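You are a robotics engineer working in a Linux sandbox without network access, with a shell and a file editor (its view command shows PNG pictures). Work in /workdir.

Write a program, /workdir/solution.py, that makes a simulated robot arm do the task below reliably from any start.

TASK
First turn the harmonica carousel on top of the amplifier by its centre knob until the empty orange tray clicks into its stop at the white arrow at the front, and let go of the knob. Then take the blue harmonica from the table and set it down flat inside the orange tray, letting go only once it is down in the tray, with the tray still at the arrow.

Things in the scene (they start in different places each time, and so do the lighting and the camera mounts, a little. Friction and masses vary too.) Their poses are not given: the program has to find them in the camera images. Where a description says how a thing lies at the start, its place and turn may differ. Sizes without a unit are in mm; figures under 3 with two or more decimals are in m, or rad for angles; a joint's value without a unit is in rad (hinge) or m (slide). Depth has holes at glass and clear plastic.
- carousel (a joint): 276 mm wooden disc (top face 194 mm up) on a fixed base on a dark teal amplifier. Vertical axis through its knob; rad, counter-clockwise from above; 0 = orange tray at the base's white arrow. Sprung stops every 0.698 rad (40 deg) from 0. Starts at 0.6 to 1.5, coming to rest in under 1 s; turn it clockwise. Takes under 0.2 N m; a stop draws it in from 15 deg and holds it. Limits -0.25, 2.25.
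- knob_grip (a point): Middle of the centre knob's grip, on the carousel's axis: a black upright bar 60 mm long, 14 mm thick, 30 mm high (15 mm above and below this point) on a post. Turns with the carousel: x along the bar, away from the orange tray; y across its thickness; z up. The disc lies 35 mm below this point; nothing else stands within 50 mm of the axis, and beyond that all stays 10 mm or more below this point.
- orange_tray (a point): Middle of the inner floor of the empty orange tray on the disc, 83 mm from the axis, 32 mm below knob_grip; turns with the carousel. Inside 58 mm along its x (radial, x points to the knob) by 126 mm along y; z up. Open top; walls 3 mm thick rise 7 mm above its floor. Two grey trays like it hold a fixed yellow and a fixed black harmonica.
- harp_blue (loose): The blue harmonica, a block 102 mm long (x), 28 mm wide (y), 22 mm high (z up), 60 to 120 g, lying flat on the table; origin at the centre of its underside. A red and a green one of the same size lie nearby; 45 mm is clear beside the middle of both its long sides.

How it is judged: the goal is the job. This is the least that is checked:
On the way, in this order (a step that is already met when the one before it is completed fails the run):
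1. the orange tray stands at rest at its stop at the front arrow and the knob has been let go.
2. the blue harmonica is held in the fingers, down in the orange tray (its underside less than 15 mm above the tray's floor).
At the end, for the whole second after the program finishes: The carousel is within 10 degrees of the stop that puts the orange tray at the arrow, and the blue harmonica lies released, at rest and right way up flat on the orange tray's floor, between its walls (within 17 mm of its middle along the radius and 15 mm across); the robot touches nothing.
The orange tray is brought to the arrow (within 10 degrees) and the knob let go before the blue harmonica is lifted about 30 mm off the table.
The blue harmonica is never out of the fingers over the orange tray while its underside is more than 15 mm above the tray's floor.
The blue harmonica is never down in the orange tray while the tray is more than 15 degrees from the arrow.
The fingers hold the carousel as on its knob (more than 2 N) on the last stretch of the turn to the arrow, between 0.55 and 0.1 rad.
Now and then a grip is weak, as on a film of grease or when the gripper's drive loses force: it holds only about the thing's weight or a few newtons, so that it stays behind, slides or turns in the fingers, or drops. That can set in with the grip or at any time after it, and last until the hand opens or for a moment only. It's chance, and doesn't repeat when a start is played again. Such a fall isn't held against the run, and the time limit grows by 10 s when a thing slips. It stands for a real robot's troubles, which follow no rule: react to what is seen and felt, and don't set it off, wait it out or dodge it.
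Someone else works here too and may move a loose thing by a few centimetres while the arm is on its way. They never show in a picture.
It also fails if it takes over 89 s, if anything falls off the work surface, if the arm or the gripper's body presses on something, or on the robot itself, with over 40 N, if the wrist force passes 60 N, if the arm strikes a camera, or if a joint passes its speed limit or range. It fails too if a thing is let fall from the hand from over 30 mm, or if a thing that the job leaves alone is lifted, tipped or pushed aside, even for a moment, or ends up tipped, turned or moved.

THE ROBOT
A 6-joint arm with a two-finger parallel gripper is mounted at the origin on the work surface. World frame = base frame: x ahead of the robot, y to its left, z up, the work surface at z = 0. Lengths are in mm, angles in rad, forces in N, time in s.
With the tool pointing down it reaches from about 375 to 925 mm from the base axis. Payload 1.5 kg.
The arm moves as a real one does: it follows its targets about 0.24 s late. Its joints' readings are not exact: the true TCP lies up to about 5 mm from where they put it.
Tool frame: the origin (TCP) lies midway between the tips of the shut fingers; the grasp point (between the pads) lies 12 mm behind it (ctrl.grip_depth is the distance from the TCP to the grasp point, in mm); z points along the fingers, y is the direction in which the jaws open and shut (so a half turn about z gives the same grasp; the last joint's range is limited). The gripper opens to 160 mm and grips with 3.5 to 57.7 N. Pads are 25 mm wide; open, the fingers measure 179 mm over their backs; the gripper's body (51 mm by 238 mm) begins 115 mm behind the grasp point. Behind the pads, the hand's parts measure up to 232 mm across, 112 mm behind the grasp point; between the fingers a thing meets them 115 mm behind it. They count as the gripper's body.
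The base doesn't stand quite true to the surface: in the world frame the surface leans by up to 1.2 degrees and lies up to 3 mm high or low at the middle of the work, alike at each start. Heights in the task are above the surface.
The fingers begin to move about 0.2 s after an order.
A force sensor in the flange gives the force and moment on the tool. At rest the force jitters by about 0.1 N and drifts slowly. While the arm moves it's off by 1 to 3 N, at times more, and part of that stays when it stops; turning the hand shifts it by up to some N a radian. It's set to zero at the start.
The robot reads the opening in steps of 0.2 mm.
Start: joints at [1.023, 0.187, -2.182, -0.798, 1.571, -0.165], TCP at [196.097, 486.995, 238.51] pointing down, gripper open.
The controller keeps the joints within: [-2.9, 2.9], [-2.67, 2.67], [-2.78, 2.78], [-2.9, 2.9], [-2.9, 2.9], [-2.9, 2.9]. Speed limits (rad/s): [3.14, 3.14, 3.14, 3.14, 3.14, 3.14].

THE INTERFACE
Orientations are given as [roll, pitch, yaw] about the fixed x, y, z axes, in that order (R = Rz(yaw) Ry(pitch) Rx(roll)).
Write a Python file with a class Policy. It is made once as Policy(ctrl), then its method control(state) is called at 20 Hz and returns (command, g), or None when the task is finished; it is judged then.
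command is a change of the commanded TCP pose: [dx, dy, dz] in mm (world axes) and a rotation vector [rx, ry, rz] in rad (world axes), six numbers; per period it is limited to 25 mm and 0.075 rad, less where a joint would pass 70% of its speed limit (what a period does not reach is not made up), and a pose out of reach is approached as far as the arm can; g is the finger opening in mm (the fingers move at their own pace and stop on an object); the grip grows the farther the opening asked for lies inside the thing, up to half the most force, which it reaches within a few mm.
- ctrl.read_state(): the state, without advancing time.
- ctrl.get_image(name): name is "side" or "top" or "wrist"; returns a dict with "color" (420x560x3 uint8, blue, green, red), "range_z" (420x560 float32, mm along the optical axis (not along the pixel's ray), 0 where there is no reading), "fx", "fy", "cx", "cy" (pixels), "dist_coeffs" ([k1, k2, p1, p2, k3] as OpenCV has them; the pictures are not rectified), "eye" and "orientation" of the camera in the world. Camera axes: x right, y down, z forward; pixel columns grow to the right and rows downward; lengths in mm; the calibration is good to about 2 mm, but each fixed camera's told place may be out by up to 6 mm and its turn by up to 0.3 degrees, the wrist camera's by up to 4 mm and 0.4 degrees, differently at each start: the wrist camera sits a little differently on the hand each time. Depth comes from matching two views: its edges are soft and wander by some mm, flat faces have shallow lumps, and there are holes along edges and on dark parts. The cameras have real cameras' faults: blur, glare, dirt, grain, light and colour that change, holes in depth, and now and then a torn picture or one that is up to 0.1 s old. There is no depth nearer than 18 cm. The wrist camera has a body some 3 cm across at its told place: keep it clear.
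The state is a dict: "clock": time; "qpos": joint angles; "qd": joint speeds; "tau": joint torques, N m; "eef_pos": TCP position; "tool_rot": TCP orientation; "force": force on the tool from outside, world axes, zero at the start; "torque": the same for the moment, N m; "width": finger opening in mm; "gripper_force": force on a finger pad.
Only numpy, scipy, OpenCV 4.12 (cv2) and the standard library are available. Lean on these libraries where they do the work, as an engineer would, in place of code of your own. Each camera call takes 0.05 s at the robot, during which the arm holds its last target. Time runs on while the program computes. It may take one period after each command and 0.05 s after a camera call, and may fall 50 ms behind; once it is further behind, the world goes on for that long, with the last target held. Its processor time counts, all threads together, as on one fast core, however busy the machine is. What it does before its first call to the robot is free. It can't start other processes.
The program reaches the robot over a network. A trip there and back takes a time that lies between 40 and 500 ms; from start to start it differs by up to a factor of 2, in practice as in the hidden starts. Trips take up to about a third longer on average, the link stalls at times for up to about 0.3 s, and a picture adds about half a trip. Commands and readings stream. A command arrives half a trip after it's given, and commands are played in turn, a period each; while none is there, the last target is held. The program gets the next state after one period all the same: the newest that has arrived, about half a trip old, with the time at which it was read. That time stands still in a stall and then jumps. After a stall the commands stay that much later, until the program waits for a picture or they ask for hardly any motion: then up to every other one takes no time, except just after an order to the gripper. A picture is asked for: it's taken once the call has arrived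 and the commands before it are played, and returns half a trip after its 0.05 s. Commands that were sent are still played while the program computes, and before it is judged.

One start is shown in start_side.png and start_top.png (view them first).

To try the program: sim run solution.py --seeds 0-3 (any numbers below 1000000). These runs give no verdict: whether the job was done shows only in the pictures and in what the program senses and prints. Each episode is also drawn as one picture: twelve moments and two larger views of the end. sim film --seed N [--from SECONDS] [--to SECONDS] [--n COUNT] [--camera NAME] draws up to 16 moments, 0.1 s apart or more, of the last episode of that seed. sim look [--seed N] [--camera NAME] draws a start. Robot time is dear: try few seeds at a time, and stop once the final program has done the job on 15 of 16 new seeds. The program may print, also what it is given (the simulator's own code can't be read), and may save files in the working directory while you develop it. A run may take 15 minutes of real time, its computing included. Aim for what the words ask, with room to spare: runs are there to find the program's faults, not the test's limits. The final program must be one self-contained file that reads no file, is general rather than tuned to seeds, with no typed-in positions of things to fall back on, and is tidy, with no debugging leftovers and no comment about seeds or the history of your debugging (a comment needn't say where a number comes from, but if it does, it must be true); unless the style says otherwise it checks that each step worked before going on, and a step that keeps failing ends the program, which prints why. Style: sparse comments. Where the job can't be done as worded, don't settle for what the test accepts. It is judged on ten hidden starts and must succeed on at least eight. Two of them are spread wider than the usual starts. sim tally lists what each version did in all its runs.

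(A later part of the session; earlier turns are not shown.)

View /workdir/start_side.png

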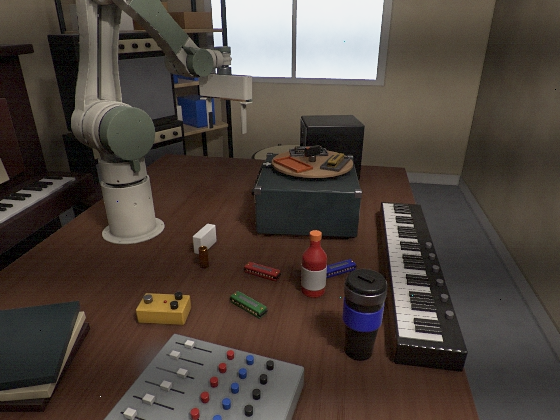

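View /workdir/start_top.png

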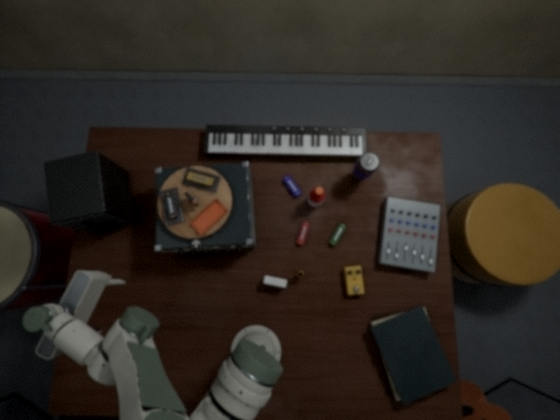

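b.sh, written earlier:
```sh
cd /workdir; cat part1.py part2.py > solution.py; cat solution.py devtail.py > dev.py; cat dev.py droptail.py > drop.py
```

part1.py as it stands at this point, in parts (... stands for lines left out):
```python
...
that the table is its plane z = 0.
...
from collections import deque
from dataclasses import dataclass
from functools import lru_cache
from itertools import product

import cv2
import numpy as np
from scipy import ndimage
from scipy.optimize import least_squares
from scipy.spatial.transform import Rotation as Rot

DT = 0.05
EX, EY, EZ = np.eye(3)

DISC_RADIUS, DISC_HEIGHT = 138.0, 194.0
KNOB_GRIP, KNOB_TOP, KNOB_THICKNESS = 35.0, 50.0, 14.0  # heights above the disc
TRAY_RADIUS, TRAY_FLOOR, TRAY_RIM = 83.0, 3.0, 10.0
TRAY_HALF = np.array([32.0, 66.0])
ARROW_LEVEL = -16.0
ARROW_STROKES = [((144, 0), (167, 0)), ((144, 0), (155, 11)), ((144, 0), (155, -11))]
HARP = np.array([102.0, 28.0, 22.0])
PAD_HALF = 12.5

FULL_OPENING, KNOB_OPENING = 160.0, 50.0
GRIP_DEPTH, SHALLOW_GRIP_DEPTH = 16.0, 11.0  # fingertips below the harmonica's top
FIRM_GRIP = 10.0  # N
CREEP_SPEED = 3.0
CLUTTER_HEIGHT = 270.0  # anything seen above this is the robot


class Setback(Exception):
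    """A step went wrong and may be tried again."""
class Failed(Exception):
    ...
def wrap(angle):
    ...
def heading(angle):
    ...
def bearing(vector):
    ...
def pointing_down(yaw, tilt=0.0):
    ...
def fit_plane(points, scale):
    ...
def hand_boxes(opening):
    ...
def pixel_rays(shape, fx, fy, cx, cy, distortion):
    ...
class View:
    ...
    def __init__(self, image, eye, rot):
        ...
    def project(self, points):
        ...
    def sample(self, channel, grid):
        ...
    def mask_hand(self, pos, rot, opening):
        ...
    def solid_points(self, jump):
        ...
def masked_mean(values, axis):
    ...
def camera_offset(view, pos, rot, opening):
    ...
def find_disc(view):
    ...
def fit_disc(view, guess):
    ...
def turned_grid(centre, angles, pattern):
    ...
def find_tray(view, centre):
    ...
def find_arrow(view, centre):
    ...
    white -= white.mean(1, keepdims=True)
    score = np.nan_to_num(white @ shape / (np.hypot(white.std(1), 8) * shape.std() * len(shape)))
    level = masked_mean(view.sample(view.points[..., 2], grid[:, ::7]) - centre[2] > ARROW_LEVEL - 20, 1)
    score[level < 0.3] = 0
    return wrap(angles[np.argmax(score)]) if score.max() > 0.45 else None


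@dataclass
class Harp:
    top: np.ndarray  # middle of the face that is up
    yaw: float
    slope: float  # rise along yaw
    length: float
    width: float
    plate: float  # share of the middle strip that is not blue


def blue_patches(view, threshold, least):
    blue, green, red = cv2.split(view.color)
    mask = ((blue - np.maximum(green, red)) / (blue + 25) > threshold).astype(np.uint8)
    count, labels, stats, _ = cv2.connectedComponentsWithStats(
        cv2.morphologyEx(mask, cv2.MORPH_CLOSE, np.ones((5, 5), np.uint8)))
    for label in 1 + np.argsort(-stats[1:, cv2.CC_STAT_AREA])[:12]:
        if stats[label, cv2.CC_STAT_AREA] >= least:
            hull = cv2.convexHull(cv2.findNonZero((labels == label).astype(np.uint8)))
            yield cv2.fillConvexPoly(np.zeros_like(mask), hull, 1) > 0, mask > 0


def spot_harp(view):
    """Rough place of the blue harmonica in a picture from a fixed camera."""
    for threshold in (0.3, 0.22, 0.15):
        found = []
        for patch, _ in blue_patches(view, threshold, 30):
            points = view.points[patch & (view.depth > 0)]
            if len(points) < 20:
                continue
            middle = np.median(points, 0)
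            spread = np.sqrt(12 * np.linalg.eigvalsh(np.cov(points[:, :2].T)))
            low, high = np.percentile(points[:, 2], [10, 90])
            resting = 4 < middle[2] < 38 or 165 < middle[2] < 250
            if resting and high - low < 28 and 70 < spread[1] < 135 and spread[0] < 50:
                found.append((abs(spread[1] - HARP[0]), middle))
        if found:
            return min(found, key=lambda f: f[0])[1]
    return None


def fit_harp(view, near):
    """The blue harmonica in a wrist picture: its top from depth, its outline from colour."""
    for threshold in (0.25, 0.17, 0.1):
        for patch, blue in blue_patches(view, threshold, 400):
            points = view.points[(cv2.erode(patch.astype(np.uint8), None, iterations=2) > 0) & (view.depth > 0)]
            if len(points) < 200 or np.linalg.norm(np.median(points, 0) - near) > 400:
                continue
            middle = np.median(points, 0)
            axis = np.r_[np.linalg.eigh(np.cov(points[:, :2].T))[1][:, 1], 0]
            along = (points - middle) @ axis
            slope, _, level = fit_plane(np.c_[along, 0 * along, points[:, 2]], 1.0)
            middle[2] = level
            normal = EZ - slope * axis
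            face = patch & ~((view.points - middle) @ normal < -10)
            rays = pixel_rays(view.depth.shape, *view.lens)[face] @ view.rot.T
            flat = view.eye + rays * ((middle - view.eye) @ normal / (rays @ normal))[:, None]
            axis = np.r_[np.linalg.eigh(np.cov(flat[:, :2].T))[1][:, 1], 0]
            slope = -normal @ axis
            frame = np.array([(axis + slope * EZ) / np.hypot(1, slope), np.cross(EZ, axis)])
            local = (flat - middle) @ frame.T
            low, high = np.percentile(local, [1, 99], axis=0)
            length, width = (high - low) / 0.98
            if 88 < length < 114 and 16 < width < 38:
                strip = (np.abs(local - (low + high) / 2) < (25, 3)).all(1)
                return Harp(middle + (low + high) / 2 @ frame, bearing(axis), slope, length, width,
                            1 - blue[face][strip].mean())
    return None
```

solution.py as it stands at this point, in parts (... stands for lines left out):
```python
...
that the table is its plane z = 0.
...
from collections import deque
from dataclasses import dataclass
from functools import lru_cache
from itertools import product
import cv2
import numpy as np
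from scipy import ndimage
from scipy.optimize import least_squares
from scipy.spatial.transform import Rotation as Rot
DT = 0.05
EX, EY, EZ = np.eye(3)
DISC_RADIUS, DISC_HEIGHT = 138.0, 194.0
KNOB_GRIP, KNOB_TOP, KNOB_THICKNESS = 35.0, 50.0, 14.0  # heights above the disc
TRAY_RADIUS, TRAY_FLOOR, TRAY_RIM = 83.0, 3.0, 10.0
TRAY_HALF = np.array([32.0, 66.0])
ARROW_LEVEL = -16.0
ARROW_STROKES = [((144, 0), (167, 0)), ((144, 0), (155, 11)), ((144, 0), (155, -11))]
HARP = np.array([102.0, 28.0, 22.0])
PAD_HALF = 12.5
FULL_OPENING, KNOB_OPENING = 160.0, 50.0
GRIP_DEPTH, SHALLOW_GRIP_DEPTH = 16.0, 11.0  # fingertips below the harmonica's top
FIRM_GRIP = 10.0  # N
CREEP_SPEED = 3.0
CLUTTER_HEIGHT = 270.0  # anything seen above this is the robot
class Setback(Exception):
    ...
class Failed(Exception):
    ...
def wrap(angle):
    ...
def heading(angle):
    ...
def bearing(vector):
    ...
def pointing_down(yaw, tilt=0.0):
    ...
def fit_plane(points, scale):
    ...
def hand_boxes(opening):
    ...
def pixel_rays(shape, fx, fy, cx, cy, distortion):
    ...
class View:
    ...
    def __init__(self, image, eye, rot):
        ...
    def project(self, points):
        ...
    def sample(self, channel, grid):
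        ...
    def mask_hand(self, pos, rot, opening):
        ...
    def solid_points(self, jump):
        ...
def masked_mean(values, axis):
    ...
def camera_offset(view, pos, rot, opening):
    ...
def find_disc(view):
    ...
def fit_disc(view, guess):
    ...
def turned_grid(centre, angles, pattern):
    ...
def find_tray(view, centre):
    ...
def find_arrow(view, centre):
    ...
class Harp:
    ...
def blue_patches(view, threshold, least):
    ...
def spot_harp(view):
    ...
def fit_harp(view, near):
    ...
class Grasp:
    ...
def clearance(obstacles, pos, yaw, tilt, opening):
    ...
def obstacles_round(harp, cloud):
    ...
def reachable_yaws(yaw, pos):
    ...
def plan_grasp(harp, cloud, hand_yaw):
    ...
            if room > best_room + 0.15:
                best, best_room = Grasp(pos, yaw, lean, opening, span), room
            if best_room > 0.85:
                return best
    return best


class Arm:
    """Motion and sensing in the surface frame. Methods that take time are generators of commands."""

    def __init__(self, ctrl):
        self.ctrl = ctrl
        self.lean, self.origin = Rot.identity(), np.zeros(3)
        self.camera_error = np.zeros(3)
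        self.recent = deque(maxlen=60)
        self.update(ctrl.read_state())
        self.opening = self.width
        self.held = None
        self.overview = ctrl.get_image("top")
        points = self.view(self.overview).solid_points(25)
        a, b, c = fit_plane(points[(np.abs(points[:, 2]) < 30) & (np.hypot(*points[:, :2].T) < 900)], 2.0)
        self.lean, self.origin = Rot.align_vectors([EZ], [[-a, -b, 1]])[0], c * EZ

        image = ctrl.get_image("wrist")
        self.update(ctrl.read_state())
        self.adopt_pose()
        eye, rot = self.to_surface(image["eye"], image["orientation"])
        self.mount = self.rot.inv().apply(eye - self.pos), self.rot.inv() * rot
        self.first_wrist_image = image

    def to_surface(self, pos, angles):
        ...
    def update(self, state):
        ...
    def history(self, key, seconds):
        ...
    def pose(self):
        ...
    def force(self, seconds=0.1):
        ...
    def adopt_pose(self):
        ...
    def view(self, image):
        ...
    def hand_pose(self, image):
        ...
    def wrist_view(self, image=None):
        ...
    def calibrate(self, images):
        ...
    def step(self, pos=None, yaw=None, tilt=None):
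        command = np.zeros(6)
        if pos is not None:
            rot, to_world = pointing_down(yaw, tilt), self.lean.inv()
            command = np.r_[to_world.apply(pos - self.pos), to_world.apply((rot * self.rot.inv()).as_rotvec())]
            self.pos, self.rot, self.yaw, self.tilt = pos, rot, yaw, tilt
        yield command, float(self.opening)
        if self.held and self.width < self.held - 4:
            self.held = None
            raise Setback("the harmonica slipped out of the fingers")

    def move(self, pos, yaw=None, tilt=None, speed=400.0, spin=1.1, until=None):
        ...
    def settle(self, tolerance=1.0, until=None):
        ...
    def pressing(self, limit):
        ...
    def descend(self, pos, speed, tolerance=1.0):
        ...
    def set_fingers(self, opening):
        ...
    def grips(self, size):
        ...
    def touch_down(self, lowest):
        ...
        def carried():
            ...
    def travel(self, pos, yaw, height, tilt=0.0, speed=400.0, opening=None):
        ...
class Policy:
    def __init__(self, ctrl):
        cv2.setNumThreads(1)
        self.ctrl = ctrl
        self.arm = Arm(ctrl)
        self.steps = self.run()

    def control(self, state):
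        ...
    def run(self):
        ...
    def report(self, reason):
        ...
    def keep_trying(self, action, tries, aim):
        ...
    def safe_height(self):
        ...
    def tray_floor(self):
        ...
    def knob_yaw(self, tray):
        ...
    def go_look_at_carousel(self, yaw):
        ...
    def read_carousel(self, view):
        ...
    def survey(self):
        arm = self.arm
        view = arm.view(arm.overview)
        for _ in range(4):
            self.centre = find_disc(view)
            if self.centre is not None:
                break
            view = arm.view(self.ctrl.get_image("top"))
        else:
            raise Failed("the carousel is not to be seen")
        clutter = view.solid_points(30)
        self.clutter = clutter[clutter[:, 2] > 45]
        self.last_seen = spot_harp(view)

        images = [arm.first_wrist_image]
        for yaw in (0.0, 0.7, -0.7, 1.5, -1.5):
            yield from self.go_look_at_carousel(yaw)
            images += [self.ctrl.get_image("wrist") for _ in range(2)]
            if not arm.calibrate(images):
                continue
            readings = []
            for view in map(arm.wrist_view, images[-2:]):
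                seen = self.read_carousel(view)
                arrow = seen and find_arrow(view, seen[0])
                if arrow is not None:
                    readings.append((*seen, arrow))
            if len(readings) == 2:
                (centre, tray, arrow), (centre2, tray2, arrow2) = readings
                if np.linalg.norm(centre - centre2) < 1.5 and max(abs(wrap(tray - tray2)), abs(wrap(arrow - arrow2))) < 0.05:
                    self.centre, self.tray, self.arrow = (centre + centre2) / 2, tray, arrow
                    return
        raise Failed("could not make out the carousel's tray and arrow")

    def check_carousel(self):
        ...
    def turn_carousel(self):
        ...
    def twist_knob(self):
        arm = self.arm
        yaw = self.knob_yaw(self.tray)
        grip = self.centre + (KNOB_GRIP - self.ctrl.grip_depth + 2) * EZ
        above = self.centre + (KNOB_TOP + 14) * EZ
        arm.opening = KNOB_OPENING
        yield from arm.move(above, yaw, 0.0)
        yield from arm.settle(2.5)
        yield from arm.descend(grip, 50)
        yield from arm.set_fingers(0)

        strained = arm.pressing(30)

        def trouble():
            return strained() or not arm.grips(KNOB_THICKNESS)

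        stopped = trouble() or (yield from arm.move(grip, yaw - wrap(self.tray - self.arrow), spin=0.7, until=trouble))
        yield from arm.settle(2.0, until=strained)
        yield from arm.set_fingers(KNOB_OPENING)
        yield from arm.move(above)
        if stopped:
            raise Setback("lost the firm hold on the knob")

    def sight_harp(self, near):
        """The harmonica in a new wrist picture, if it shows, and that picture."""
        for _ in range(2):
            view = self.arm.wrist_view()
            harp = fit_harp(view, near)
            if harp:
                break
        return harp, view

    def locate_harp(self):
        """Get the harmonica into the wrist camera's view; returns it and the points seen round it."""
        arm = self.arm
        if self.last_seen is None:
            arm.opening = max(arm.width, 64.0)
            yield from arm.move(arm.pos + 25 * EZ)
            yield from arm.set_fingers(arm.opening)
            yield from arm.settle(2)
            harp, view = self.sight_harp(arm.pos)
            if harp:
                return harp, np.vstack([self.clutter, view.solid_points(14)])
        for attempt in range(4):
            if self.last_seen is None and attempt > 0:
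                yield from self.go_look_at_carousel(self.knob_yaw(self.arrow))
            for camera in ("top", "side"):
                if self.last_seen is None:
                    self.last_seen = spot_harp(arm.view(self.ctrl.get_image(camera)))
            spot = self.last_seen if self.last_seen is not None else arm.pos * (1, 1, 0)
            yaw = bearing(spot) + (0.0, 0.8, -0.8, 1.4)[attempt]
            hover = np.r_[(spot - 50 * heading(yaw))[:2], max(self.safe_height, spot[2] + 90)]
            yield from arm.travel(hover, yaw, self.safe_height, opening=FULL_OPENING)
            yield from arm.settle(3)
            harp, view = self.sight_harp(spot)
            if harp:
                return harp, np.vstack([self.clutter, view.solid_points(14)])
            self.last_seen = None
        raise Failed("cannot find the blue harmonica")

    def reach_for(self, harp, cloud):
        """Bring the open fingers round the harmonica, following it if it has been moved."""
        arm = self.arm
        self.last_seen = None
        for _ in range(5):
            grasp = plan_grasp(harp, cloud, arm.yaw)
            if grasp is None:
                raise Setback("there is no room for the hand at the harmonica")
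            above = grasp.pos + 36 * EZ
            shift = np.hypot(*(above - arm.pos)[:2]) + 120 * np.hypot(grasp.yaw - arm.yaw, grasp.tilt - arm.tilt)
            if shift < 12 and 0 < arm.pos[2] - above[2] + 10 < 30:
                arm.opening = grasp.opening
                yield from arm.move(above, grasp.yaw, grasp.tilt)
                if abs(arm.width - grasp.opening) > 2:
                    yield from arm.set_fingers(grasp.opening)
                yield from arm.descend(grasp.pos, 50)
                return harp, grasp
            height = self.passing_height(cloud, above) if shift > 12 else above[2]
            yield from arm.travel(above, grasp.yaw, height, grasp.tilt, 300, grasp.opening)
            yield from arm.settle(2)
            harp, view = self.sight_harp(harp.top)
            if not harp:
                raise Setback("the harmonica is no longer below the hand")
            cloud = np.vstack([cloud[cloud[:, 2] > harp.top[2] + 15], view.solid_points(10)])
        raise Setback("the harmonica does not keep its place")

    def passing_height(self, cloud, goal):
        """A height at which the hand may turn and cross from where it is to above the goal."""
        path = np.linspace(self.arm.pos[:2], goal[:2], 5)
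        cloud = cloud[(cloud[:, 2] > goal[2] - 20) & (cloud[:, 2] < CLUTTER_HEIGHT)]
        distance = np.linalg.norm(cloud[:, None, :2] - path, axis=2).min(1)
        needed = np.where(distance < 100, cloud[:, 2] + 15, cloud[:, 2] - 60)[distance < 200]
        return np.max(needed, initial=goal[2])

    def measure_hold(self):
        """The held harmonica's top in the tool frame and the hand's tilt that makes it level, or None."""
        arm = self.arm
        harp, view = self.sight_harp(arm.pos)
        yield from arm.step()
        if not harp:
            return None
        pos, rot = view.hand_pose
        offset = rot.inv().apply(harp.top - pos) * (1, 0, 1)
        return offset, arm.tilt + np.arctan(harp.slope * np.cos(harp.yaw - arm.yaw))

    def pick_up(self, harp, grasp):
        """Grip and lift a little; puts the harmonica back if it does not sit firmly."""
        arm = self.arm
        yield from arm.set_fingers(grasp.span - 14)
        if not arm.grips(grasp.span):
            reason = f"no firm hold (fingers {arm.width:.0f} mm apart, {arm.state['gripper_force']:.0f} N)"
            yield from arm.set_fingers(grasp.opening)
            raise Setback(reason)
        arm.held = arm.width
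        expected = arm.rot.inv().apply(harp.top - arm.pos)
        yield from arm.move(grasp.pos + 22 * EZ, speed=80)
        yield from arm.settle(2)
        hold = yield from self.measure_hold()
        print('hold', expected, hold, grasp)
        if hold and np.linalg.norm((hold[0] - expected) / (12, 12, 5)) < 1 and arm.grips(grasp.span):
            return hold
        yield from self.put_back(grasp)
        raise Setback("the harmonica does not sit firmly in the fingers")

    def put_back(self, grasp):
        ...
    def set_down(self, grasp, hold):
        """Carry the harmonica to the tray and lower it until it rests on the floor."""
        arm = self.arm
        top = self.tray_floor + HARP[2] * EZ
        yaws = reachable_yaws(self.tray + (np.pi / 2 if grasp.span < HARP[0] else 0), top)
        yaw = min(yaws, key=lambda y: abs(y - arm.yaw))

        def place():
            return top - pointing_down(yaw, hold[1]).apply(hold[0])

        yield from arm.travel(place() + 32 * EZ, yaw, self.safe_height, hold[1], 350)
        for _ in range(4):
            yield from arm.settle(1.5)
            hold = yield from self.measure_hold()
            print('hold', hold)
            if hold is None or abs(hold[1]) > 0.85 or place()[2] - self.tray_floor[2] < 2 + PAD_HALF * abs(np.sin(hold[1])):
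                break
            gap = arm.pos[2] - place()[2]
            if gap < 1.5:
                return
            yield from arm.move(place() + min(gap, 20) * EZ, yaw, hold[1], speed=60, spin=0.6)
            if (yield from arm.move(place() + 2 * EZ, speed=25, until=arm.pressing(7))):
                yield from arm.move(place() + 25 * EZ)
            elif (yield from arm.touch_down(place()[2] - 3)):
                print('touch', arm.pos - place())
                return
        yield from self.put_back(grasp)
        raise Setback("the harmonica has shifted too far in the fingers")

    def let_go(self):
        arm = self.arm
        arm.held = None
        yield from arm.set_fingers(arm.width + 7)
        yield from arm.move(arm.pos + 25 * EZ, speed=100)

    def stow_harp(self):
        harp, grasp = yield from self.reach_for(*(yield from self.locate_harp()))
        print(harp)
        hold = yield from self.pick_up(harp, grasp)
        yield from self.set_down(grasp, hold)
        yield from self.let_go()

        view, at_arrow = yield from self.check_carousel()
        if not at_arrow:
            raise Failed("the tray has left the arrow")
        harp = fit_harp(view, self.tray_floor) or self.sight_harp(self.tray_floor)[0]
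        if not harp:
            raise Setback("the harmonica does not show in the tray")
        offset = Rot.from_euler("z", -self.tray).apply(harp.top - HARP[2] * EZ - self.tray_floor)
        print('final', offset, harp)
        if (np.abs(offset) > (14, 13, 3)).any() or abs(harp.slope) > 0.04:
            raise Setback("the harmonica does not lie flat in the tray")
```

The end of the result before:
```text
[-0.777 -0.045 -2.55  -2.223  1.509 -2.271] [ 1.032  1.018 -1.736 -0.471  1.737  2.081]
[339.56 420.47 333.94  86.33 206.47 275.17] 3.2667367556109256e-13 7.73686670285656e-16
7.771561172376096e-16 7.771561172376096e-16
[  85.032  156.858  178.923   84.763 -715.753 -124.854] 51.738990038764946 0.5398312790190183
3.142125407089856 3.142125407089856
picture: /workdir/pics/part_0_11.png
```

```bash
cd /workdir; python3 - <<'E'
s=open('part1.py').read()
s=s.replace('''PAD_HALF = 12.5
''','''UPRIGHT, ON_SIDE, OVERTURNED = "upright", "on its side", "upside down"

PAD_HALF = 12.5
SHOULDER_HEIGHT, UPPER_ARM, FOREARM = 339.6, 420.5, 333.9
WRIST_OFFSET, WRIST_LINK, HAND_LENGTH = 86.3, 206.5, 275.2
''',1)
a=s.index("@dataclass\nclass Harp")
s=s[:a]+'''@dataclass
class Harp:
    top: np.ndarray  # middle of the face that is up
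    yaw: float
    slope: float  # rise along yaw
    lie: str = UPRIGHT
    facing: np.ndarray = None  # where its plate faces when it is on its side, if that shows

    @property
    def height(self):
        return HARP[1] if self.lie == ON_SIDE else HARP[2]


def blueness(view):
    blue, green, red = cv2.split(view.color)
    return (blue - np.maximum(green, red)) / (blue + 25)


def patches(mask, gap, least):
    """Convex hulls of the mask's larger parts, joined across gaps of so many pixels."""
    joined = cv2.morphologyEx(mask.astype(np.uint8), cv2.MORPH_CLOSE, np.ones((gap, gap), np.uint8))
    _, labels, stats, _ = cv2.connectedComponentsWithStats(joined)
    for label in 1 + np.argsort(-stats[1:, cv2.CC_STAT_AREA])[:12]:
        if stats[label, cv2.CC_STAT_AREA] >= least:
            hull = cv2.convexHull(cv2.findNonZero((labels == label).astype(np.uint8)))
            yield cv2.fillConvexPoly(np.zeros_like(joined), hull, 1)


def spot_harp(view):
    """Rough place of the blue harmonica in a picture from a fixed camera."""
    blue = blueness(view)
    for threshold in (0.3, 0.22, 0.15):
        found = []
        for patch in patches(blue > threshold, 5, 30):
            points = view.points[(patch > 0) & (view.depth > 0)]
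            if len(points) < 20:
                continue
            middle = np.median(points, 0)
            width, length = np.sqrt(12 * np.abs(np.linalg.eigvalsh(np.cov(points[:, :2].T))))
            low, high = np.percentile(points[:, 2], [10, 90])
            resting = 4 < middle[2] < 38 or DISC_HEIGHT - 30 < middle[2] < DISC_HEIGHT + 55
            if resting and high - low < 28 and 70 < length < 135 and width < 50:
                found.append((abs(length - HARP[0]), middle))
        if found:
            return min(found, key=lambda f: f[0])[1]
    return None


def long_axis(points):
    return np.r_[np.linalg.eigh(np.cov(points[:, :2].T))[1][:, 1], 0]


def fit_harp(view):
    """The blue harmonica in a wrist picture: its top from depth, its outline from colour."""
    blue = blueness(view)
    for threshold, gap in product((0.25, 0.17, 0.1), (19, 5)):
        for patch in patches(blue > threshold, gap, 400):
            points = view.points[(cv2.erode(patch, None, iterations=2) > 0) & (view.depth > 0)]
            if len(points) < 200:
                continue
            middle, axis = np.median(points, 0), long_axis(points)
            along = (points - middle) @ axis
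            slope, _, middle[2] = fit_plane(np.c_[along, 0 * along, points[:, 2]], 1.0)
            normal = EZ - slope * axis
            depth = (middle - view.points[patch > 0]) @ normal
            if (np.abs(depth) < 6).sum() < 0.45 * np.isfinite(depth).sum():
                continue
            rays = pixel_rays(view.depth.shape, *view.lens)[patch > 0][~(depth > 9)] @ view.rot.T
            flat = view.eye + rays * ((middle - view.eye) @ normal / (rays @ normal))[:, None]
            axis = long_axis(flat)
            slope = -normal @ axis
            frame = np.array([(axis + slope * EZ) / np.hypot(1, slope), np.cross(EZ, axis)])
            low, high = np.percentile((flat - middle) @ frame.T, [1, 99], axis=0)
            length, width = high - low
            if 86 < length < 112 and 17 < width < 38 and abs(slope) < 1.2:
                top = middle + (low + high) / 2 @ frame
                return Harp(top, bearing(axis), slope, *read_lie(view, blue > threshold, top, frame))
    return None


def read_lie(view, blue, top, frame):
    """The top cover has a short bare plate; the comb on each side runs the whole length."""
    offset = (view.eye - top) @ frame[1]
    towards = frame[1] * np.copysign(1, offset)
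    along, across = np.arange(-39, 40.0), np.arange(-7, 28.0)
    grid = top + along[:, None] * frame[0] + across[:, None, None] * towards
    blue = cv2.remap(blue.astype(np.float32), view.project(grid), None, cv2.INTER_LINEAR)
    middle = blue[:, np.abs(along) < 22].mean(1)
    plate = np.maximum(blue[:, along < -31].mean(1), blue[:, along > 31].mean(1)) - middle > 0.5
    if plate[np.abs(across) <= 7].sum() >= 5:
        return UPRIGHT, None
    if (middle[np.abs(across) <= 7] < 0.4).sum() < 3:
        return OVERTURNED, None
    if abs(offset) < 0.27 * (view.eye - top)[2]:
        return ON_SIDE, None
    return ON_SIDE, towards if plate[across > 7].any() else -towards
'''
open('part1.py','w').write(s)

s=open('part2.py').read()
a=s.index("class Arm:")
s='''

@dataclass
class Grasp:
    span: float  # the harmonica's size between the pads
    yaw: float
    tilt: float
    depth: float
    opening: float
    roll: float = 0.0  # change of tilt that rolls the harmonica towards upright
    pos: np.ndarray = None

    def like(self, other):
        return (other is not None and abs(self.yaw - other.yaw) < 0.6
                and (self.span, self.tilt, self.roll) == (other.span, other.tilt, other.roll))


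def wrist_joints(pos, rot):
    """Places of the joints behind the hand, or None if the pose is too near the arm's limits."""
    x, y, z = rot.as_matrix().T
    outer = pos - HAND_LENGTH * z
    swing = bearing(outer) - np.arcsin(min(1, WRIST_OFFSET / np.hypot(*outer[:2])))
    sideways = heading(swing + np.pi / 2)
    link = np.cross(z, sideways)
    link /= np.linalg.norm(link)
    inner = outer - WRIST_LINK * link
    out, up = inner @ heading(swing), inner[2] - SHOULDER_HEIGHT
    stretch = np.hypot(out, up)
    if out < 165 or stretch > UPPER_ARM + FOREARM - 25 or abs(np.arctan2(link @ y, link @ x)) > 2.6:
        return None
    forearm = np.arctan2(out, up) + np.arccos((stretch**2 + FOREARM**2 - UPPER_ARM**2) / (2 * stretch * FOREARM))
    if abs(np.arctan2(link @ heading(swing), link[2]) - forearm) > 2.75:
        return None
    return np.vstack([np.linspace(outer, inner, 5), inner - WRIST_OFFSET * sideways])


def room_for_hand(obstacles, pos, yaw, tilt, opening):
    """Clearance of fingers, hand and wrist as a share of what each should have (1 at most)."""
    rot = pointing_down(yaw, tilt)
    joints = wrist_joints(pos, rot)
    if joints is None:
        return -np.inf
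    if len(obstacles) < 4:
        return 1.0
    local = ((obstacles - pos) @ rot.as_matrix()).astype(np.float32)
    gaps = [cdist(obstacles, joints).min(1) - WRIST_RADIUS]
    for low, high in hand_boxes(opening).astype(np.float32):
        outside = np.maximum(low - local, local - high)
        gaps.append(np.linalg.norm(np.maximum(outside, 0), axis=1) + np.minimum(outside.max(1), 0))
    shares = np.array(gaps) / np.array([18] + [3] * 6 + [18] * 3)[:, None]
    return min(np.partition(shares.min(0), 3)[3], 1.0)


def columns_round(spot, floor, cloud):
    """What stands above the floor level round a spot, as solid columns."""
    offset = cloud - (*spot[:2], 0)
    offset = offset[(np.hypot(*offset[:, :2].T) < 398) & (offset[:, 2] > floor + 4.5) & (offset[:, 2] < CLUTTER_HEIGHT)]
    tops = np.full((201, 201), -1000.0)
    np.maximum.at(tops, tuple(np.rint(offset[:, :2] / 4).astype(int).T + 100), offset[:, 2])
    filled = ndimage.grey_closing(tops, 3)
    outline = tops > ndimage.grey_erosion(filled, 3) + 12
    inside = np.indices(tops.shape).sum(0) % 2 == 0
    columns = []
    for drop in range(0, 260, 20):
        i, j = np.nonzero((tops - drop > floor) & (outline | (inside & (drop == 0))))
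        columns.append(np.c_[4 * (i - 100), 4 * (j - 100), tops[i, j] - drop])
    return np.vstack(columns) + (*spot[:2], 0)


def without(harp, cloud):
    offset = np.abs(Rot.from_euler("z", -harp.yaw).apply(cloud - harp.top))
    return cloud[(offset > (HARP[0] / 2 + 6, HARP[1] / 2 + 6, 32)).any(1) | (cloud[:, 2] > harp.top[2] + 12 + 50 * abs(harp.slope))]


def both_ways(yaw, pos, hand_yaw):
    """The two hand turns that give the same grasp, the nearer one first."""
    yaws = bearing(pos) + wrap(np.array([yaw, yaw + np.pi]) - bearing(pos))
    return sorted(yaws, key=lambda y: abs(y - hand_yaw))


def grasp_options(harp, hand_yaw):
    """Grasps in order of preference: across the sides or the ends, with the hand upright or leaning."""
    side_yaws = both_ways(harp.yaw, harp.top, hand_yaw)
    end_yaws = both_ways(harp.yaw + np.pi / 2, harp.top, hand_yaw)
    if harp.lie == UPRIGHT:
        sides = HARP[1], side_yaws, (GRIP_DEPTH, SHALLOW_GRIP_DEPTH), (76, 60, 46)
        ends = HARP[0], end_yaws, (SHALLOW_GRIP_DEPTH,), (END_OPENING,)
        for (span, yaws, depths, openings), lean in [(sides, 0), (sides, 0.3), (ends, 0), (sides, 0.55), (ends, 0.45)]:
            for depth, yaw, tilt, opening in product(depths, yaws, {lean, -lean}, openings):
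                yield Grasp(span, yaw, tilt, depth, opening)
    elif harp.lie == ON_SIDE and harp.facing is None:
        for yaw in end_yaws:
            yield Grasp(HARP[0], yaw, 0.0, SHALLOW_GRIP_DEPTH, END_OPENING)
    else:
        for lean, yaw, way, depth in product((0.6, 0.35, 0.0), end_yaws, (1, -1), (harp.height - 7, 12)):
            if harp.lie == OVERTURNED or way * (harp.facing @ heading(yaw)) < 0:
                yield Grasp(HARP[0], yaw, -way * lean, depth, END_OPENING, way * min(lean + 1.0, ROLL[harp.lie]))


def plan_grasp(harp, cloud, hand_yaw, previous):
    """The plainest grasp that has room, or else the one with the most; keeps to an earlier choice."""
    obstacles = columns_round(harp.top, harp.top[2] - harp.height, without(harp, cloud))
    best, best_room = None, 0.1
    for grasp in sorted(grasp_options(harp, hand_yaw), key=lambda g: not g.like(previous)):
        lean = np.sin(grasp.tilt)
        grasp.pos = harp.top - (grasp.depth - PAD_HALF * abs(lean)) * EZ - 7 * lean * heading(grasp.yaw)
        if best_room > 0.85 or (best_room > 0.5 and best.like(previous) and not grasp.like(previous)):
            break
        room = room_for_hand(obstacles, grasp.pos, grasp.yaw, grasp.tilt, grasp.opening)
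        if room > best_room + 0.1:
            best, best_room = grasp, room
    return best


def free_spots(view, vacated):
    """Places on the table, seen from above, with nothing within a harmonica's reach."""
    cell = 5.0
    gx, gy = np.meshgrid(np.arange(150, 950, cell), np.arange(-850, 850, cell))
    heights = ndimage.median_filter(np.nan_to_num(view.points[..., 2], nan=100), 3)
    free = np.abs(view.sample(heights, np.dstack([gx, gy, 0 * gx]))) < 9
    if vacated is not None:
        free |= np.hypot(gx - vacated[0], gy - vacated[1]) < 58
    free = (ndimage.distance_transform_edt(free) * cell > 80) & (np.abs(np.hypot(gx, gy) - 600) < 190)
    return np.dstack([gx, gy])[::4, ::4][free[::4, ::4]]


def plan_roll(harp, grasp, spots, table, cloud):
    """Hand position and turn that stand the rolled harmonica on its edge at a free spot."""
    cloud = without(harp, cloud)
    low_things = cKDTree(cloud[cloud[:, 2] > table + 12, :2])
    spots = spots[low_things.query(spots, k=[4])[0][:, 0] > 78]
    centre = pointing_down(grasp.yaw, grasp.tilt).inv().apply(harp.top - harp.height / 2 * EZ - grasp.pos)
    breadth = HARP[1] + HARP[2] - harp.height
    level = table + (harp.height * np.cos(grasp.roll) + breadth * abs(np.sin(grasp.roll))) / 2
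    tilt = grasp.tilt + grasp.roll
    for spot in sorted(spots, key=lambda s: np.linalg.norm(s - harp.top[:2]))[:60:3]:
        obstacles = columns_round(spot, table + 5, cloud)
        for yaw in sorted(bearing(spot) + np.arange(-2.4, 2.5, 0.6), key=lambda y: abs(y - grasp.yaw)):
            pos = np.r_[spot, level] - pointing_down(yaw, tilt).apply(centre)
            if room_for_hand(obstacles, pos, yaw, tilt, END_OPENING) > 0.9:
                return pos, yaw, tilt
    return None


'''+s[a:]
s=s.replace('''        self.clutter = clutter[clutter[:, 2] > 45]
        self.last_seen = spot_harp(view)
''','''        self.clutter = clutter[clutter[:, 2] > 35]
        self.last_seen = spot_harp(view)
        self.overview, self.first_seen = view, self.last_seen
''')
s=s.replace('''        self.arm = Arm(ctrl)
''','''        self.arm = Arm(ctrl)
        self.table = None
''')
s=s.replace('''        self.held = None
        self.overview''','''        self.held, self.has_dropped = None, False
        self.overview''').replace('''            self.held = None
            raise Setback("the harmonica slipped''','''            self.held, self.has_dropped = None, True
            raise Setback("the harmonica slipped''')
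s=s.replace('''    def sight_harp(self, near):''','''    def sight_harp(self):''').replace('''            harp = fit_harp(view, near)
            if harp:
                break
''','''            harp = fit_harp(view)
            if harp:
                print(harp)
                if not self.arm.has_dropped:
                    harp.lie = UPRIGHT
                break
''').replace("self.sight_harp(arm.pos)","self.sight_harp()").replace("self.sight_harp(spot)","self.sight_harp()")
a=s.index("    def reach_for("); b=s.index("    def passing_height")
s=s[:a]+'''    def approach(self, harp, cloud):
        """Stop just above the harmonica, following it if it has been moved; returns the grasp for it."""
        arm = self.arm
        self.last_seen = grasp = None
        for _ in range(6):
            grasp = plan_grasp(harp, cloud, arm.yaw, grasp)
            print(arm.clock, grasp)
            if grasp is None:
                raise Setback("there is no room for the hand at the harmonica")
            above = grasp.pos + (grasp.depth + 20) * EZ
            shift = np.hypot(*(above - arm.pos)[:2]) + 120 * np.hypot(grasp.yaw - arm.yaw, grasp.tilt - arm.tilt)
            if shift < 12 and -10 < arm.pos[2] - above[2] < 20 and (harp.lie == UPRIGHT or grasp.roll):
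                arm.opening = grasp.opening
                yield from arm.move(above, grasp.yaw, grasp.tilt)
                if abs(arm.width - grasp.opening) > 2:
                    yield from arm.set_fingers(grasp.opening)
                return harp, grasp, cloud
            height = self.passing_height(cloud, above) if shift > 12 else above[2]
            yield from arm.travel(above, grasp.yaw, height, grasp.tilt, 300, grasp.opening)
            yield from arm.settle(2)
            earlier, (harp, view) = harp, self.sight_harp()
            if not harp:
                raise Setback("the harmonica is no longer below the hand")
            if harp.facing is None or grasp.roll:
                harp.facing = earlier.facing
            if grasp.tilt:
                harp.lie = earlier.lie
            cloud = np.vstack([without(earlier, cloud), view.solid_points(10)])
        raise Setback("the harmonica does not keep its place")

'''+s[b:]
s=s.replace('''        arm = self.arm
        yield from arm.set_fingers(grasp.span - 14)''','''        arm = self.arm
        yield from arm.descend(grasp.pos, 50)
        yield from arm.set_fingers(grasp.span - 14)''')
s=s.replace('''        arm.held = arm.width
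        expected = arm.rot.inv().apply(harp.top - arm.pos)
        yield from arm.move(grasp.pos + 22 * EZ, speed=80)
''','''        arm.held = arm.width
        expected = arm.rot.inv().apply(harp.top - arm.pos)
        yield from arm.move(grasp.pos + 22 * EZ, speed=80)
        if grasp.roll:
            return None
''').replace("print('hold', expected, hold, grasp)","print('hold', expected, hold)")
s=s.replace('''        yaws = reachable_yaws(self.tray + (np.pi / 2 if grasp.span < HARP[0] else 0), top)
        yaw = min(yaws, key=lambda y: abs(y - arm.yaw))
''','''        yaws = both_ways(self.tray + (np.pi / 2 if grasp.span < HARP[0] else 0), top, arm.yaw)
        yaw = min(yaws, key=lambda y: (wrist_joints(top, pointing_down(y, hold[1])) is None, abs(y - bearing(top)) > 2.4))
''').replace("place()[2] - 3)","place()[2] - 4.5)").replace("self.safe_height, hold[1], 350","self.safe_height, hold[1], 320")
a=s.index("    def stow_harp(")
s=s[:a]+'''    def roll_over(self, harp, grasp, cloud):
        """Stand a fallen harmonica on its edge, past its balance, so that it settles on the next face."""
        arm = self.arm
        self.report(f"the harmonica lies {harp.lie}")
        site = plan_roll(harp, grasp, free_spots(self.overview, self.first_seen), self.table, cloud)
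        print('site', site)
        if site is None:
            raise Failed("there is no room to roll the harmonica upright")
        pos, yaw, tilt = site
        yield from self.pick_up(harp, grasp)
        height = self.passing_height(cloud, pos + 35 * EZ) + 25
        yield from arm.travel(pos + 25 * EZ, yaw, max(height, arm.pos[2]), tilt, 250)
        yield from arm.descend(pos + 4 * EZ, 40, 3.0)
        yield from arm.touch_down(pos[2] - 5)
        yield from self.let_go()
        yield from arm.move(arm.pos + 60 * EZ, tilt=0.0)

    def stow_harp(self):
        for _ in range(4):
            harp, cloud = yield from self.locate_harp()
            if self.table is None:
                self.table = harp.top[2] - HARP[2]
            harp, grasp, cloud = yield from self.approach(harp, cloud)
            if harp.lie == UPRIGHT:
                break
            yield from self.roll_over(harp, grasp, cloud)
        else:
            raise Failed("the harmonica will not lie right way up")
        hold = yield from self.pick_up(harp, grasp)
        yield from self.set_down(grasp, hold)
        yield from self.let_go()

        view, at_arrow = yield from self.check_carousel()
        if not at_arrow:
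            raise Failed("the tray has left the arrow")
        harp = fit_harp(view) or self.sight_harp()[0]
        if not harp:
            raise Setback("the harmonica does not show in the tray")
        offset = Rot.from_euler("z", -self.tray).apply(harp.top - HARP[2] * EZ - self.tray_floor)
        print('final', offset, harp)
        if (np.abs(offset) > (14, 13, 3)).any() or abs(harp.slope) > 0.04:
            raise Setback("the harmonica does not lie flat in the tray")
'''
open('part2.py','w').write(s)
s=open('part1.py').read()
s=s.replace("from scipy.spatial.transform","from scipy.spatial import cKDTree\nfrom scipy.spatial.distance import cdist\nfrom scipy.spatial.transform")
s=s.replace("FULL_OPENING, KNOB_OPENING = 160.0, 50.0","FULL_OPENING, KNOB_OPENING, END_OPENING = 160.0, 50.0, 126.0")
s=s.replace("FIRM_GRIP =","ROLL = {ON_SIDE: 1.2, OVERTURNED: 1.25}\nFIRM_GRIP =").replace("275.2\n","275.2\nWRIST_RADIUS = 60.0\n")
open('part1.py','w').write(s)
E
sh b.sh
cat > t3.py <<'E'
from solution import *
import pickle,sys,time
np.set_printoptions(precision=2,suppress=True,linewidth=200)
def load(f):
    L=pickle.load(open(f,'rb')); a=Arm.__new__(Arm); a.lean,a.origin,a.camera_error,a.mount,c=L['cal']; return L,a
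if __name__=='__main__':
  for f in sys.argv[1:]:
    L,a=load(f); top=a.view(L['ims'][0][1]); cl=top.solid_points(30); cl=cl[cl[:,2]>35]; sp=free_spots(top,spot_harp(top)); print(f,len(sp))
    for n,i,s in L['ims'][5:]:
        if n!='wrist': continue
        a.width=s['width']; t=time.process_time(); v=a.wrist_view(i); h=fit_harp(v); t1=time.process_time()
        print(s['clock'],h,'%.2f'%(t1-t))
        if h and s['gripper_force']<1:
            c=np.vstack([cl,v.solid_points(14)]); g=plan_grasp(h,c,0,None); t2=time.process_time(); print('    ',g,'%.2f'%(t2-t1))
            if g and g.roll: print('       ',plan_roll(h,g,sp,0,c),time.process_time()-t2)
E
OPENBLAS_NUM_THREADS=1 python3 t3.py d/r_30807.pk d/r_28069.pk | sed 's/np.float64//g'
```

```text
d/r_30807.pk 156
19.0167 Harp(top=array([ 517.87, -196.26,   21.65]), yaw=(2.3137868709149663), slope=(-0.004486730961427085), lie='upright', facing=None) 0.08
     Grasp(span=(28.0), yaw=(-0.8278057826748267), tilt=0, depth=16.0, opening=76, roll=0.0, pos=array([ 517.87, -196.26,    5.65])) 0.35
20.95 Harp(top=array([ 518.52, -196.56,   20.3 ]), yaw=(2.318222225016126), slope=(-0.003509369136435683), lie='upright', facing=None) 0.03
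     Grasp(span=(28.0), yaw=(-0.823370428573668), tilt=0, depth=16.0, opening=76, roll=0.0, pos=array([ 518.52, -196.56,    4.3 ])) 0.04
24.7083 Harp(top=array([ 518.07, -197.09,   41.54]), yaw=(2.3206177575776894), slope=(-0.0005883172683218065), lie='upright', facing=None) 0.05
29.3417 None 0.12
29.625 None 0.13
31.975 Harp(top=array([516.07, 132.54, 197.35]), yaw=(2.8898801885957197), slope=(-0.003938084437059788), lie='on its side', facing=None) 0.03
     Grasp(span=(102.0), yaw=(1.319083861800825), tilt=0.0, depth=11.0, opening=126.0, roll=0.0, pos=array([516.07, 132.54, 186.35])) 0.04
34.5917 Harp(top=array([515.71, 135.84, 196.8 ]), yaw=(2.889220003797417), slope=(-0.0028095249026782584), lie='on its side', facing=array([ 0.25,  0.97, -0.  ])) 0.03
     Grasp(span=(102.0), yaw=(1.318423677002521), tilt=0.6, depth=12, opening=126.0, roll=-1.2, pos=array([514.72, 132.01, 191.86])) 0.04
        (array([506.24, -19.13,  14.92]), (1.180394669142796), -0.6) 0.20571108999999943
38.0333 Harp(top=array([514.54, 136.38, 214.12]), yaw=(2.8953090936546775), slope=(-0.002737460165754444), lie='on its side', facing=array([ 0.24,  0.97, -0.  ])) 0.03
38.3167 Harp(top=array([514.42, 136.39, 214.62]), yaw=(2.89618447561586), slope=(-0.0025627389482140656), lie='on its side', facing=array([ 0.24,  0.97, -0.  ])) 0.03
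43.425 Harp(top=array([517.53, 135.92, 196.9 ]), yaw=(2.890392684615509), slope=(-0.0034829069331205726), lie='on its side', facing=array([ 0.25,  0.97, -0.  ])) 0.03
     Grasp(span=(102.0), yaw=(1.319596357820613), tilt=0.6, depth=12, opening=126.0, roll=-1.2, pos=array([516.54, 132.09, 191.96])) 0.07
        (array([506.24, -19.13,  14.92]), (1.180394669142796), -0.6) 0.09765145600000036
43.7333 Harp(top=array([517.48, 135.92, 196.87]), yaw=(2.8887631691759976), slope=(-0.0021273896251241264), lie='on its side', facing=array([ 0.25,  0.97, -0.  ])) 0.03
     Grasp(span=(102.0), yaw=(1.3179668423811008), tilt=0.6, depth=12, opening=126.0, roll=-1.2, pos=array([516.49, 132.09, 191.93])) 0.04
        (array([506.24, -19.13,  14.92]), (1.180394669142796), -0.6) 0.10055325200000009
46.55 Harp(top=array([518.12, 132.63, 197.34]), yaw=(2.8845380562366523), slope=(-0.003055121498240488), lie='on its side', facing=None) 0.02
     Grasp(span=(102.0), yaw=(1.3137417294417555), tilt=0.0, depth=11.0, opening=126.0, roll=0.0, pos=array([518.12, 132.63, 186.34])) 0.03
49.0167 Harp(top=array([517.49, 136.04, 196.81]), yaw=(2.887760033709245), slope=(-0.00310599248931038), lie='on its side', facing=array([ 0.25,  0.97, -0.  ])) 0.02
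     Grasp(span=(102.0), yaw=(1.3169637069143483), tilt=0.6, depth=12, opening=126.0, roll=-1.2, pos=array([516.5 , 132.22, 191.87])) 0.04
        (array([506.24, -19.13,  14.92]), (1.180394669142796), -0.6) 0.08102998699999997
52.4417 Harp(top=array([516.84, 136.45, 217.78]), yaw=(2.892815870325039), slope=(-0.004070007301723147), lie='on its side', facing=array([ 0.25,  0.97, -0.  ])) 0.02
52.7333 Harp(top=array([517.18, 136.05, 218.34]), yaw=(2.8909682023512144), slope=(-0.003355743400027327), lie='on its side', facing=array([ 0.25,  0.97, -0.  ])) 0.03
56.725 Harp(top=array([517.84, 135.81, 196.87]), yaw=(2.884264617249521), slope=(-0.002324068474777246), lie='on its side', facing=array([ 0.25,  0.97, -0.  ])) 0.02
     Grasp(span=(102.0), yaw=(1.3134682904546242), tilt=0.6, depth=12, opening=126.0, roll=-1.2, pos=array([516.84, 131.99, 191.93])) 0.03
        (array([506.24, -19.13,  14.92]), (1.180394669142796), -0.6) 0.09688992600000024
56.9667 Harp(top=array([517.86, 135.69, 196.87]), yaw=(2.8884142240987), slope=(-0.001547011642674413), lie='on its side', facing=array([ 0.25,  0.97, -0.  ])) 0.03
     Grasp(span=(102.0), yaw=(1.3176178973038033), tilt=0.6, depth=12, opening=126.0, roll=-1.2, pos=array([516.87, 131.87, 191.93])) 0.03
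        (array([506.24, -19.13,  14.92]), (1.180394669142796), -0.6) 0.08801618300000058
59.8 Harp(top=array([518.42, 132.49, 197.39]), yaw=(2.8839476000185975), slope=(-0.002185847985554577), lie='on its side', facing=None) 0.02
     Grasp(span=(102.0), yaw=(1.3131512732236996), tilt=0.0, depth=11.0, opening=126.0, roll=0.0, pos=array([518.42, 132.49, 186.39])) 0.03
62.4833 Harp(top=array([518.27, 135.94, 196.78]), yaw=(2.8889269372133772), slope=(-0.0012415586878706556), lie='on its side', facing=array([ 0.25,  0.97, -0.  ])) 0.02
     Grasp(span=(102.0), yaw=(1.3181306104184802), tilt=0.6, depth=12, opening=126.0, roll=-1.2, pos=array([517.28, 132.11, 191.84])) 0.04
        (array([506.24, -19.13,  14.92]), (1.180394669142796), -0.6) 0.08670670100000066
62.7667 Harp(top=array([518.14, 136.04, 196.79]), yaw=(2.890014213702951), slope=(-0.001572071610412555), lie='on its side', facing=array([ 0.25,  0.97, -0.  ])) 0.02
     Grasp(span=(102.0), yaw=(1.3192178869080544), tilt=0.6, depth=12, opening=126.0, roll=-1.2, pos=array([517.16, 132.21, 191.85])) 0.04
        (array([506.24, -19.13,  14.92]), (1.180394669142796), -0.6) 0.08916890800000044
63.8583 Harp(top=array([517.8 , 135.78, 196.93]), yaw=(2.89869496448344), slope=(-0.0026769788056982234), lie='on its side', facing=array([ 0.24,  0.97, -0.  ])) 0.02
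     Grasp(span=(102.0), yaw=(1.3278986376885435), tilt=0.6, depth=12, opening=126.0, roll=-1.2, pos=array([516.85, 131.95, 191.99])) 0.04
        (array([506.24, -19.13,  14.92]), (1.180394669142796), -0.6) 0.0798017790000003
65.15 Harp(top=array([517.86, 136.06, 196.84]), yaw=(2.8830546594723576), slope=(-0.0024710494679935956), lie='on its side', facing=array([ 0.26,  0.97, -0.  ])) 0.02
     Grasp(span=(102.0), yaw=(1.3122583326774595), tilt=0.6, depth=12, opening=126.0, roll=-1.2, pos=array([516.85, 132.24, 191.89])) 0.03
        (array([506.24, -19.13,  14.92]), (1.180394669142796), -0.6) 0.06939607999999975
65.4417 Harp(top=array([517.92, 135.95, 196.8 ]), yaw=(2.8829495465836024), slope=(-0.0035278367226153134), lie='on its side', facing=array([ 0.26,  0.97, -0.  ])) 0.02
     Grasp(span=(102.0), yaw=(1.3121532197887065), tilt=0.6, depth=12, opening=126.0, roll=-1.2, pos=array([516.9 , 132.13, 191.85])) 0.03
        (array([506.24, -19.13,  14.92]), (1.180394669142796), -0.6) 0.08076326699999914
66.4833 Harp(top=array([517.74, 135.72, 196.93]), yaw=(2.8883780621798527), slope=(-0.004741009446513227), lie='on its side', facing=array([ 0.25,  0.97, -0.  ])) 0.02
     Grasp(span=(102.0), yaw=(1.3175817353849562), tilt=0.6, depth=12, opening=126.0, roll=-1.2, pos=array([516.75, 131.9 , 191.99])) 0.03
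        (array([506.24, -19.13,  14.92]), (1.180394669142796), -0.6) 0.07702801699999995
67.6167 Harp(top=array([517.89, 136.  , 196.79]), yaw=(2.884246296841012), slope=(-0.0035766515023193026), lie='on its side', facing=array([ 0.25,  0.97, -0.  ])) 0.02
     Grasp(span=(102.0), yaw=(1.3134499700461135), tilt=0.6, depth=12, opening=126.0, roll=-1.2, pos=array([516.89, 132.18, 191.85])) 0.03
        (array([506.24, -19.13,  14.92]), (1.180394669142796), -0.6) 0.07506950800000034
67.9 Harp(top=array([517.82, 136.04, 196.82]), yaw=(2.8879333035598203), slope=(-0.0025688160183322635), lie='on its side', facing=array([ 0.25,  0.97, -0.  ])) 0.02
     Grasp(span=(102.0), yaw=(1.3171369767649246), tilt=0.6, depth=12, opening=126.0, roll=-1.2, pos=array([516.82, 132.22, 191.88])) 0.03
        (array([506.24, -19.13,  14.92]), (1.180394669142796), -0.6) 0.08383375499999968
d/r_28069.pk 75
19.0167 Harp(top=array([514.64, -96.44,  17.72]), yaw=(-3.089015417470361), slope=(-0.0005554274366700255), lie='upright', facing=None) 0.02
     Grasp(span=(28.0), yaw=(0.052577236119432436), tilt=-0.3, depth=16.0, opening=76, roll=0.0, pos=array([516.7 , -96.34,   5.41])) 0.32
21.5167 Harp(top=array([516.23, -94.6 ,  15.72]), yaw=(-3.0795025561828706), slope=(-0.003028191256084684), lie='upright', facing=None) 0.02
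     Grasp(span=(28.0), yaw=(0.06209009740692259), tilt=-0.3, depth=16.0, opening=76, roll=0.0, pos=array([518.3 , -94.48,   3.42])) 0.12
26.35 Harp(top=array([514.9 , -96.83,  16.36]), yaw=(-3.0770752530723926), slope=(0.0010376112899823998), lie='upright', facing=None) 0.02
     Grasp(span=(28.0), yaw=(0.06451740051740046), tilt=-0.3, depth=16.0, opening=76, roll=0.0, pos=array([516.96, -96.7 ,   4.05])) 0.11
30.85 Harp(top=array([516.49, -94.57,  15.67]), yaw=(-3.0822667823681833), slope=(-5.2308029643732775e-05), lie='upright', facing=None) 0.02
     Grasp(span=(28.0), yaw=(0.05932587122160973), tilt=-0.3, depth=16.0, opening=76, roll=0.0, pos=array([518.56, -94.45,   3.36])) 0.11
35.3833 Harp(top=array([515.32, -92.06,  16.3 ]), yaw=(-3.0778344968182747), slope=(-0.006949919296134744), lie='upright', facing=None) 0.02
     Grasp(span=(28.0), yaw=(0.06375815677151844), tilt=-0.3, depth=16.0, opening=76, roll=0.0, pos=array([517.38, -91.93,   4.  ])) 0.11
39.0083 Harp(top=array([510.62, -91.8 ,  37.49]), yaw=(-3.069601591211211), slope=(-0.010699709710546484), lie='upright', facing=None) 0.02
43.0833 Harp(top=array([478.98, 277.4 , 248.43]), yaw=(1.069763248481828), slope=(0.009939816616455717), lie='upright', facing=None) 0.02
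53.2167 Harp(top=array([483.44, 274.77, 215.28]), yaw=(1.068278789551912), slope=(-0.003092267861654389), lie='upright', facing=None) 0.02
     Grasp(span=(28.0), yaw=(1.0682787895519121), tilt=0.3, depth=11.0, opening=60, roll=0.0, pos=array([482.44, 272.96, 207.98])) 0.11
```

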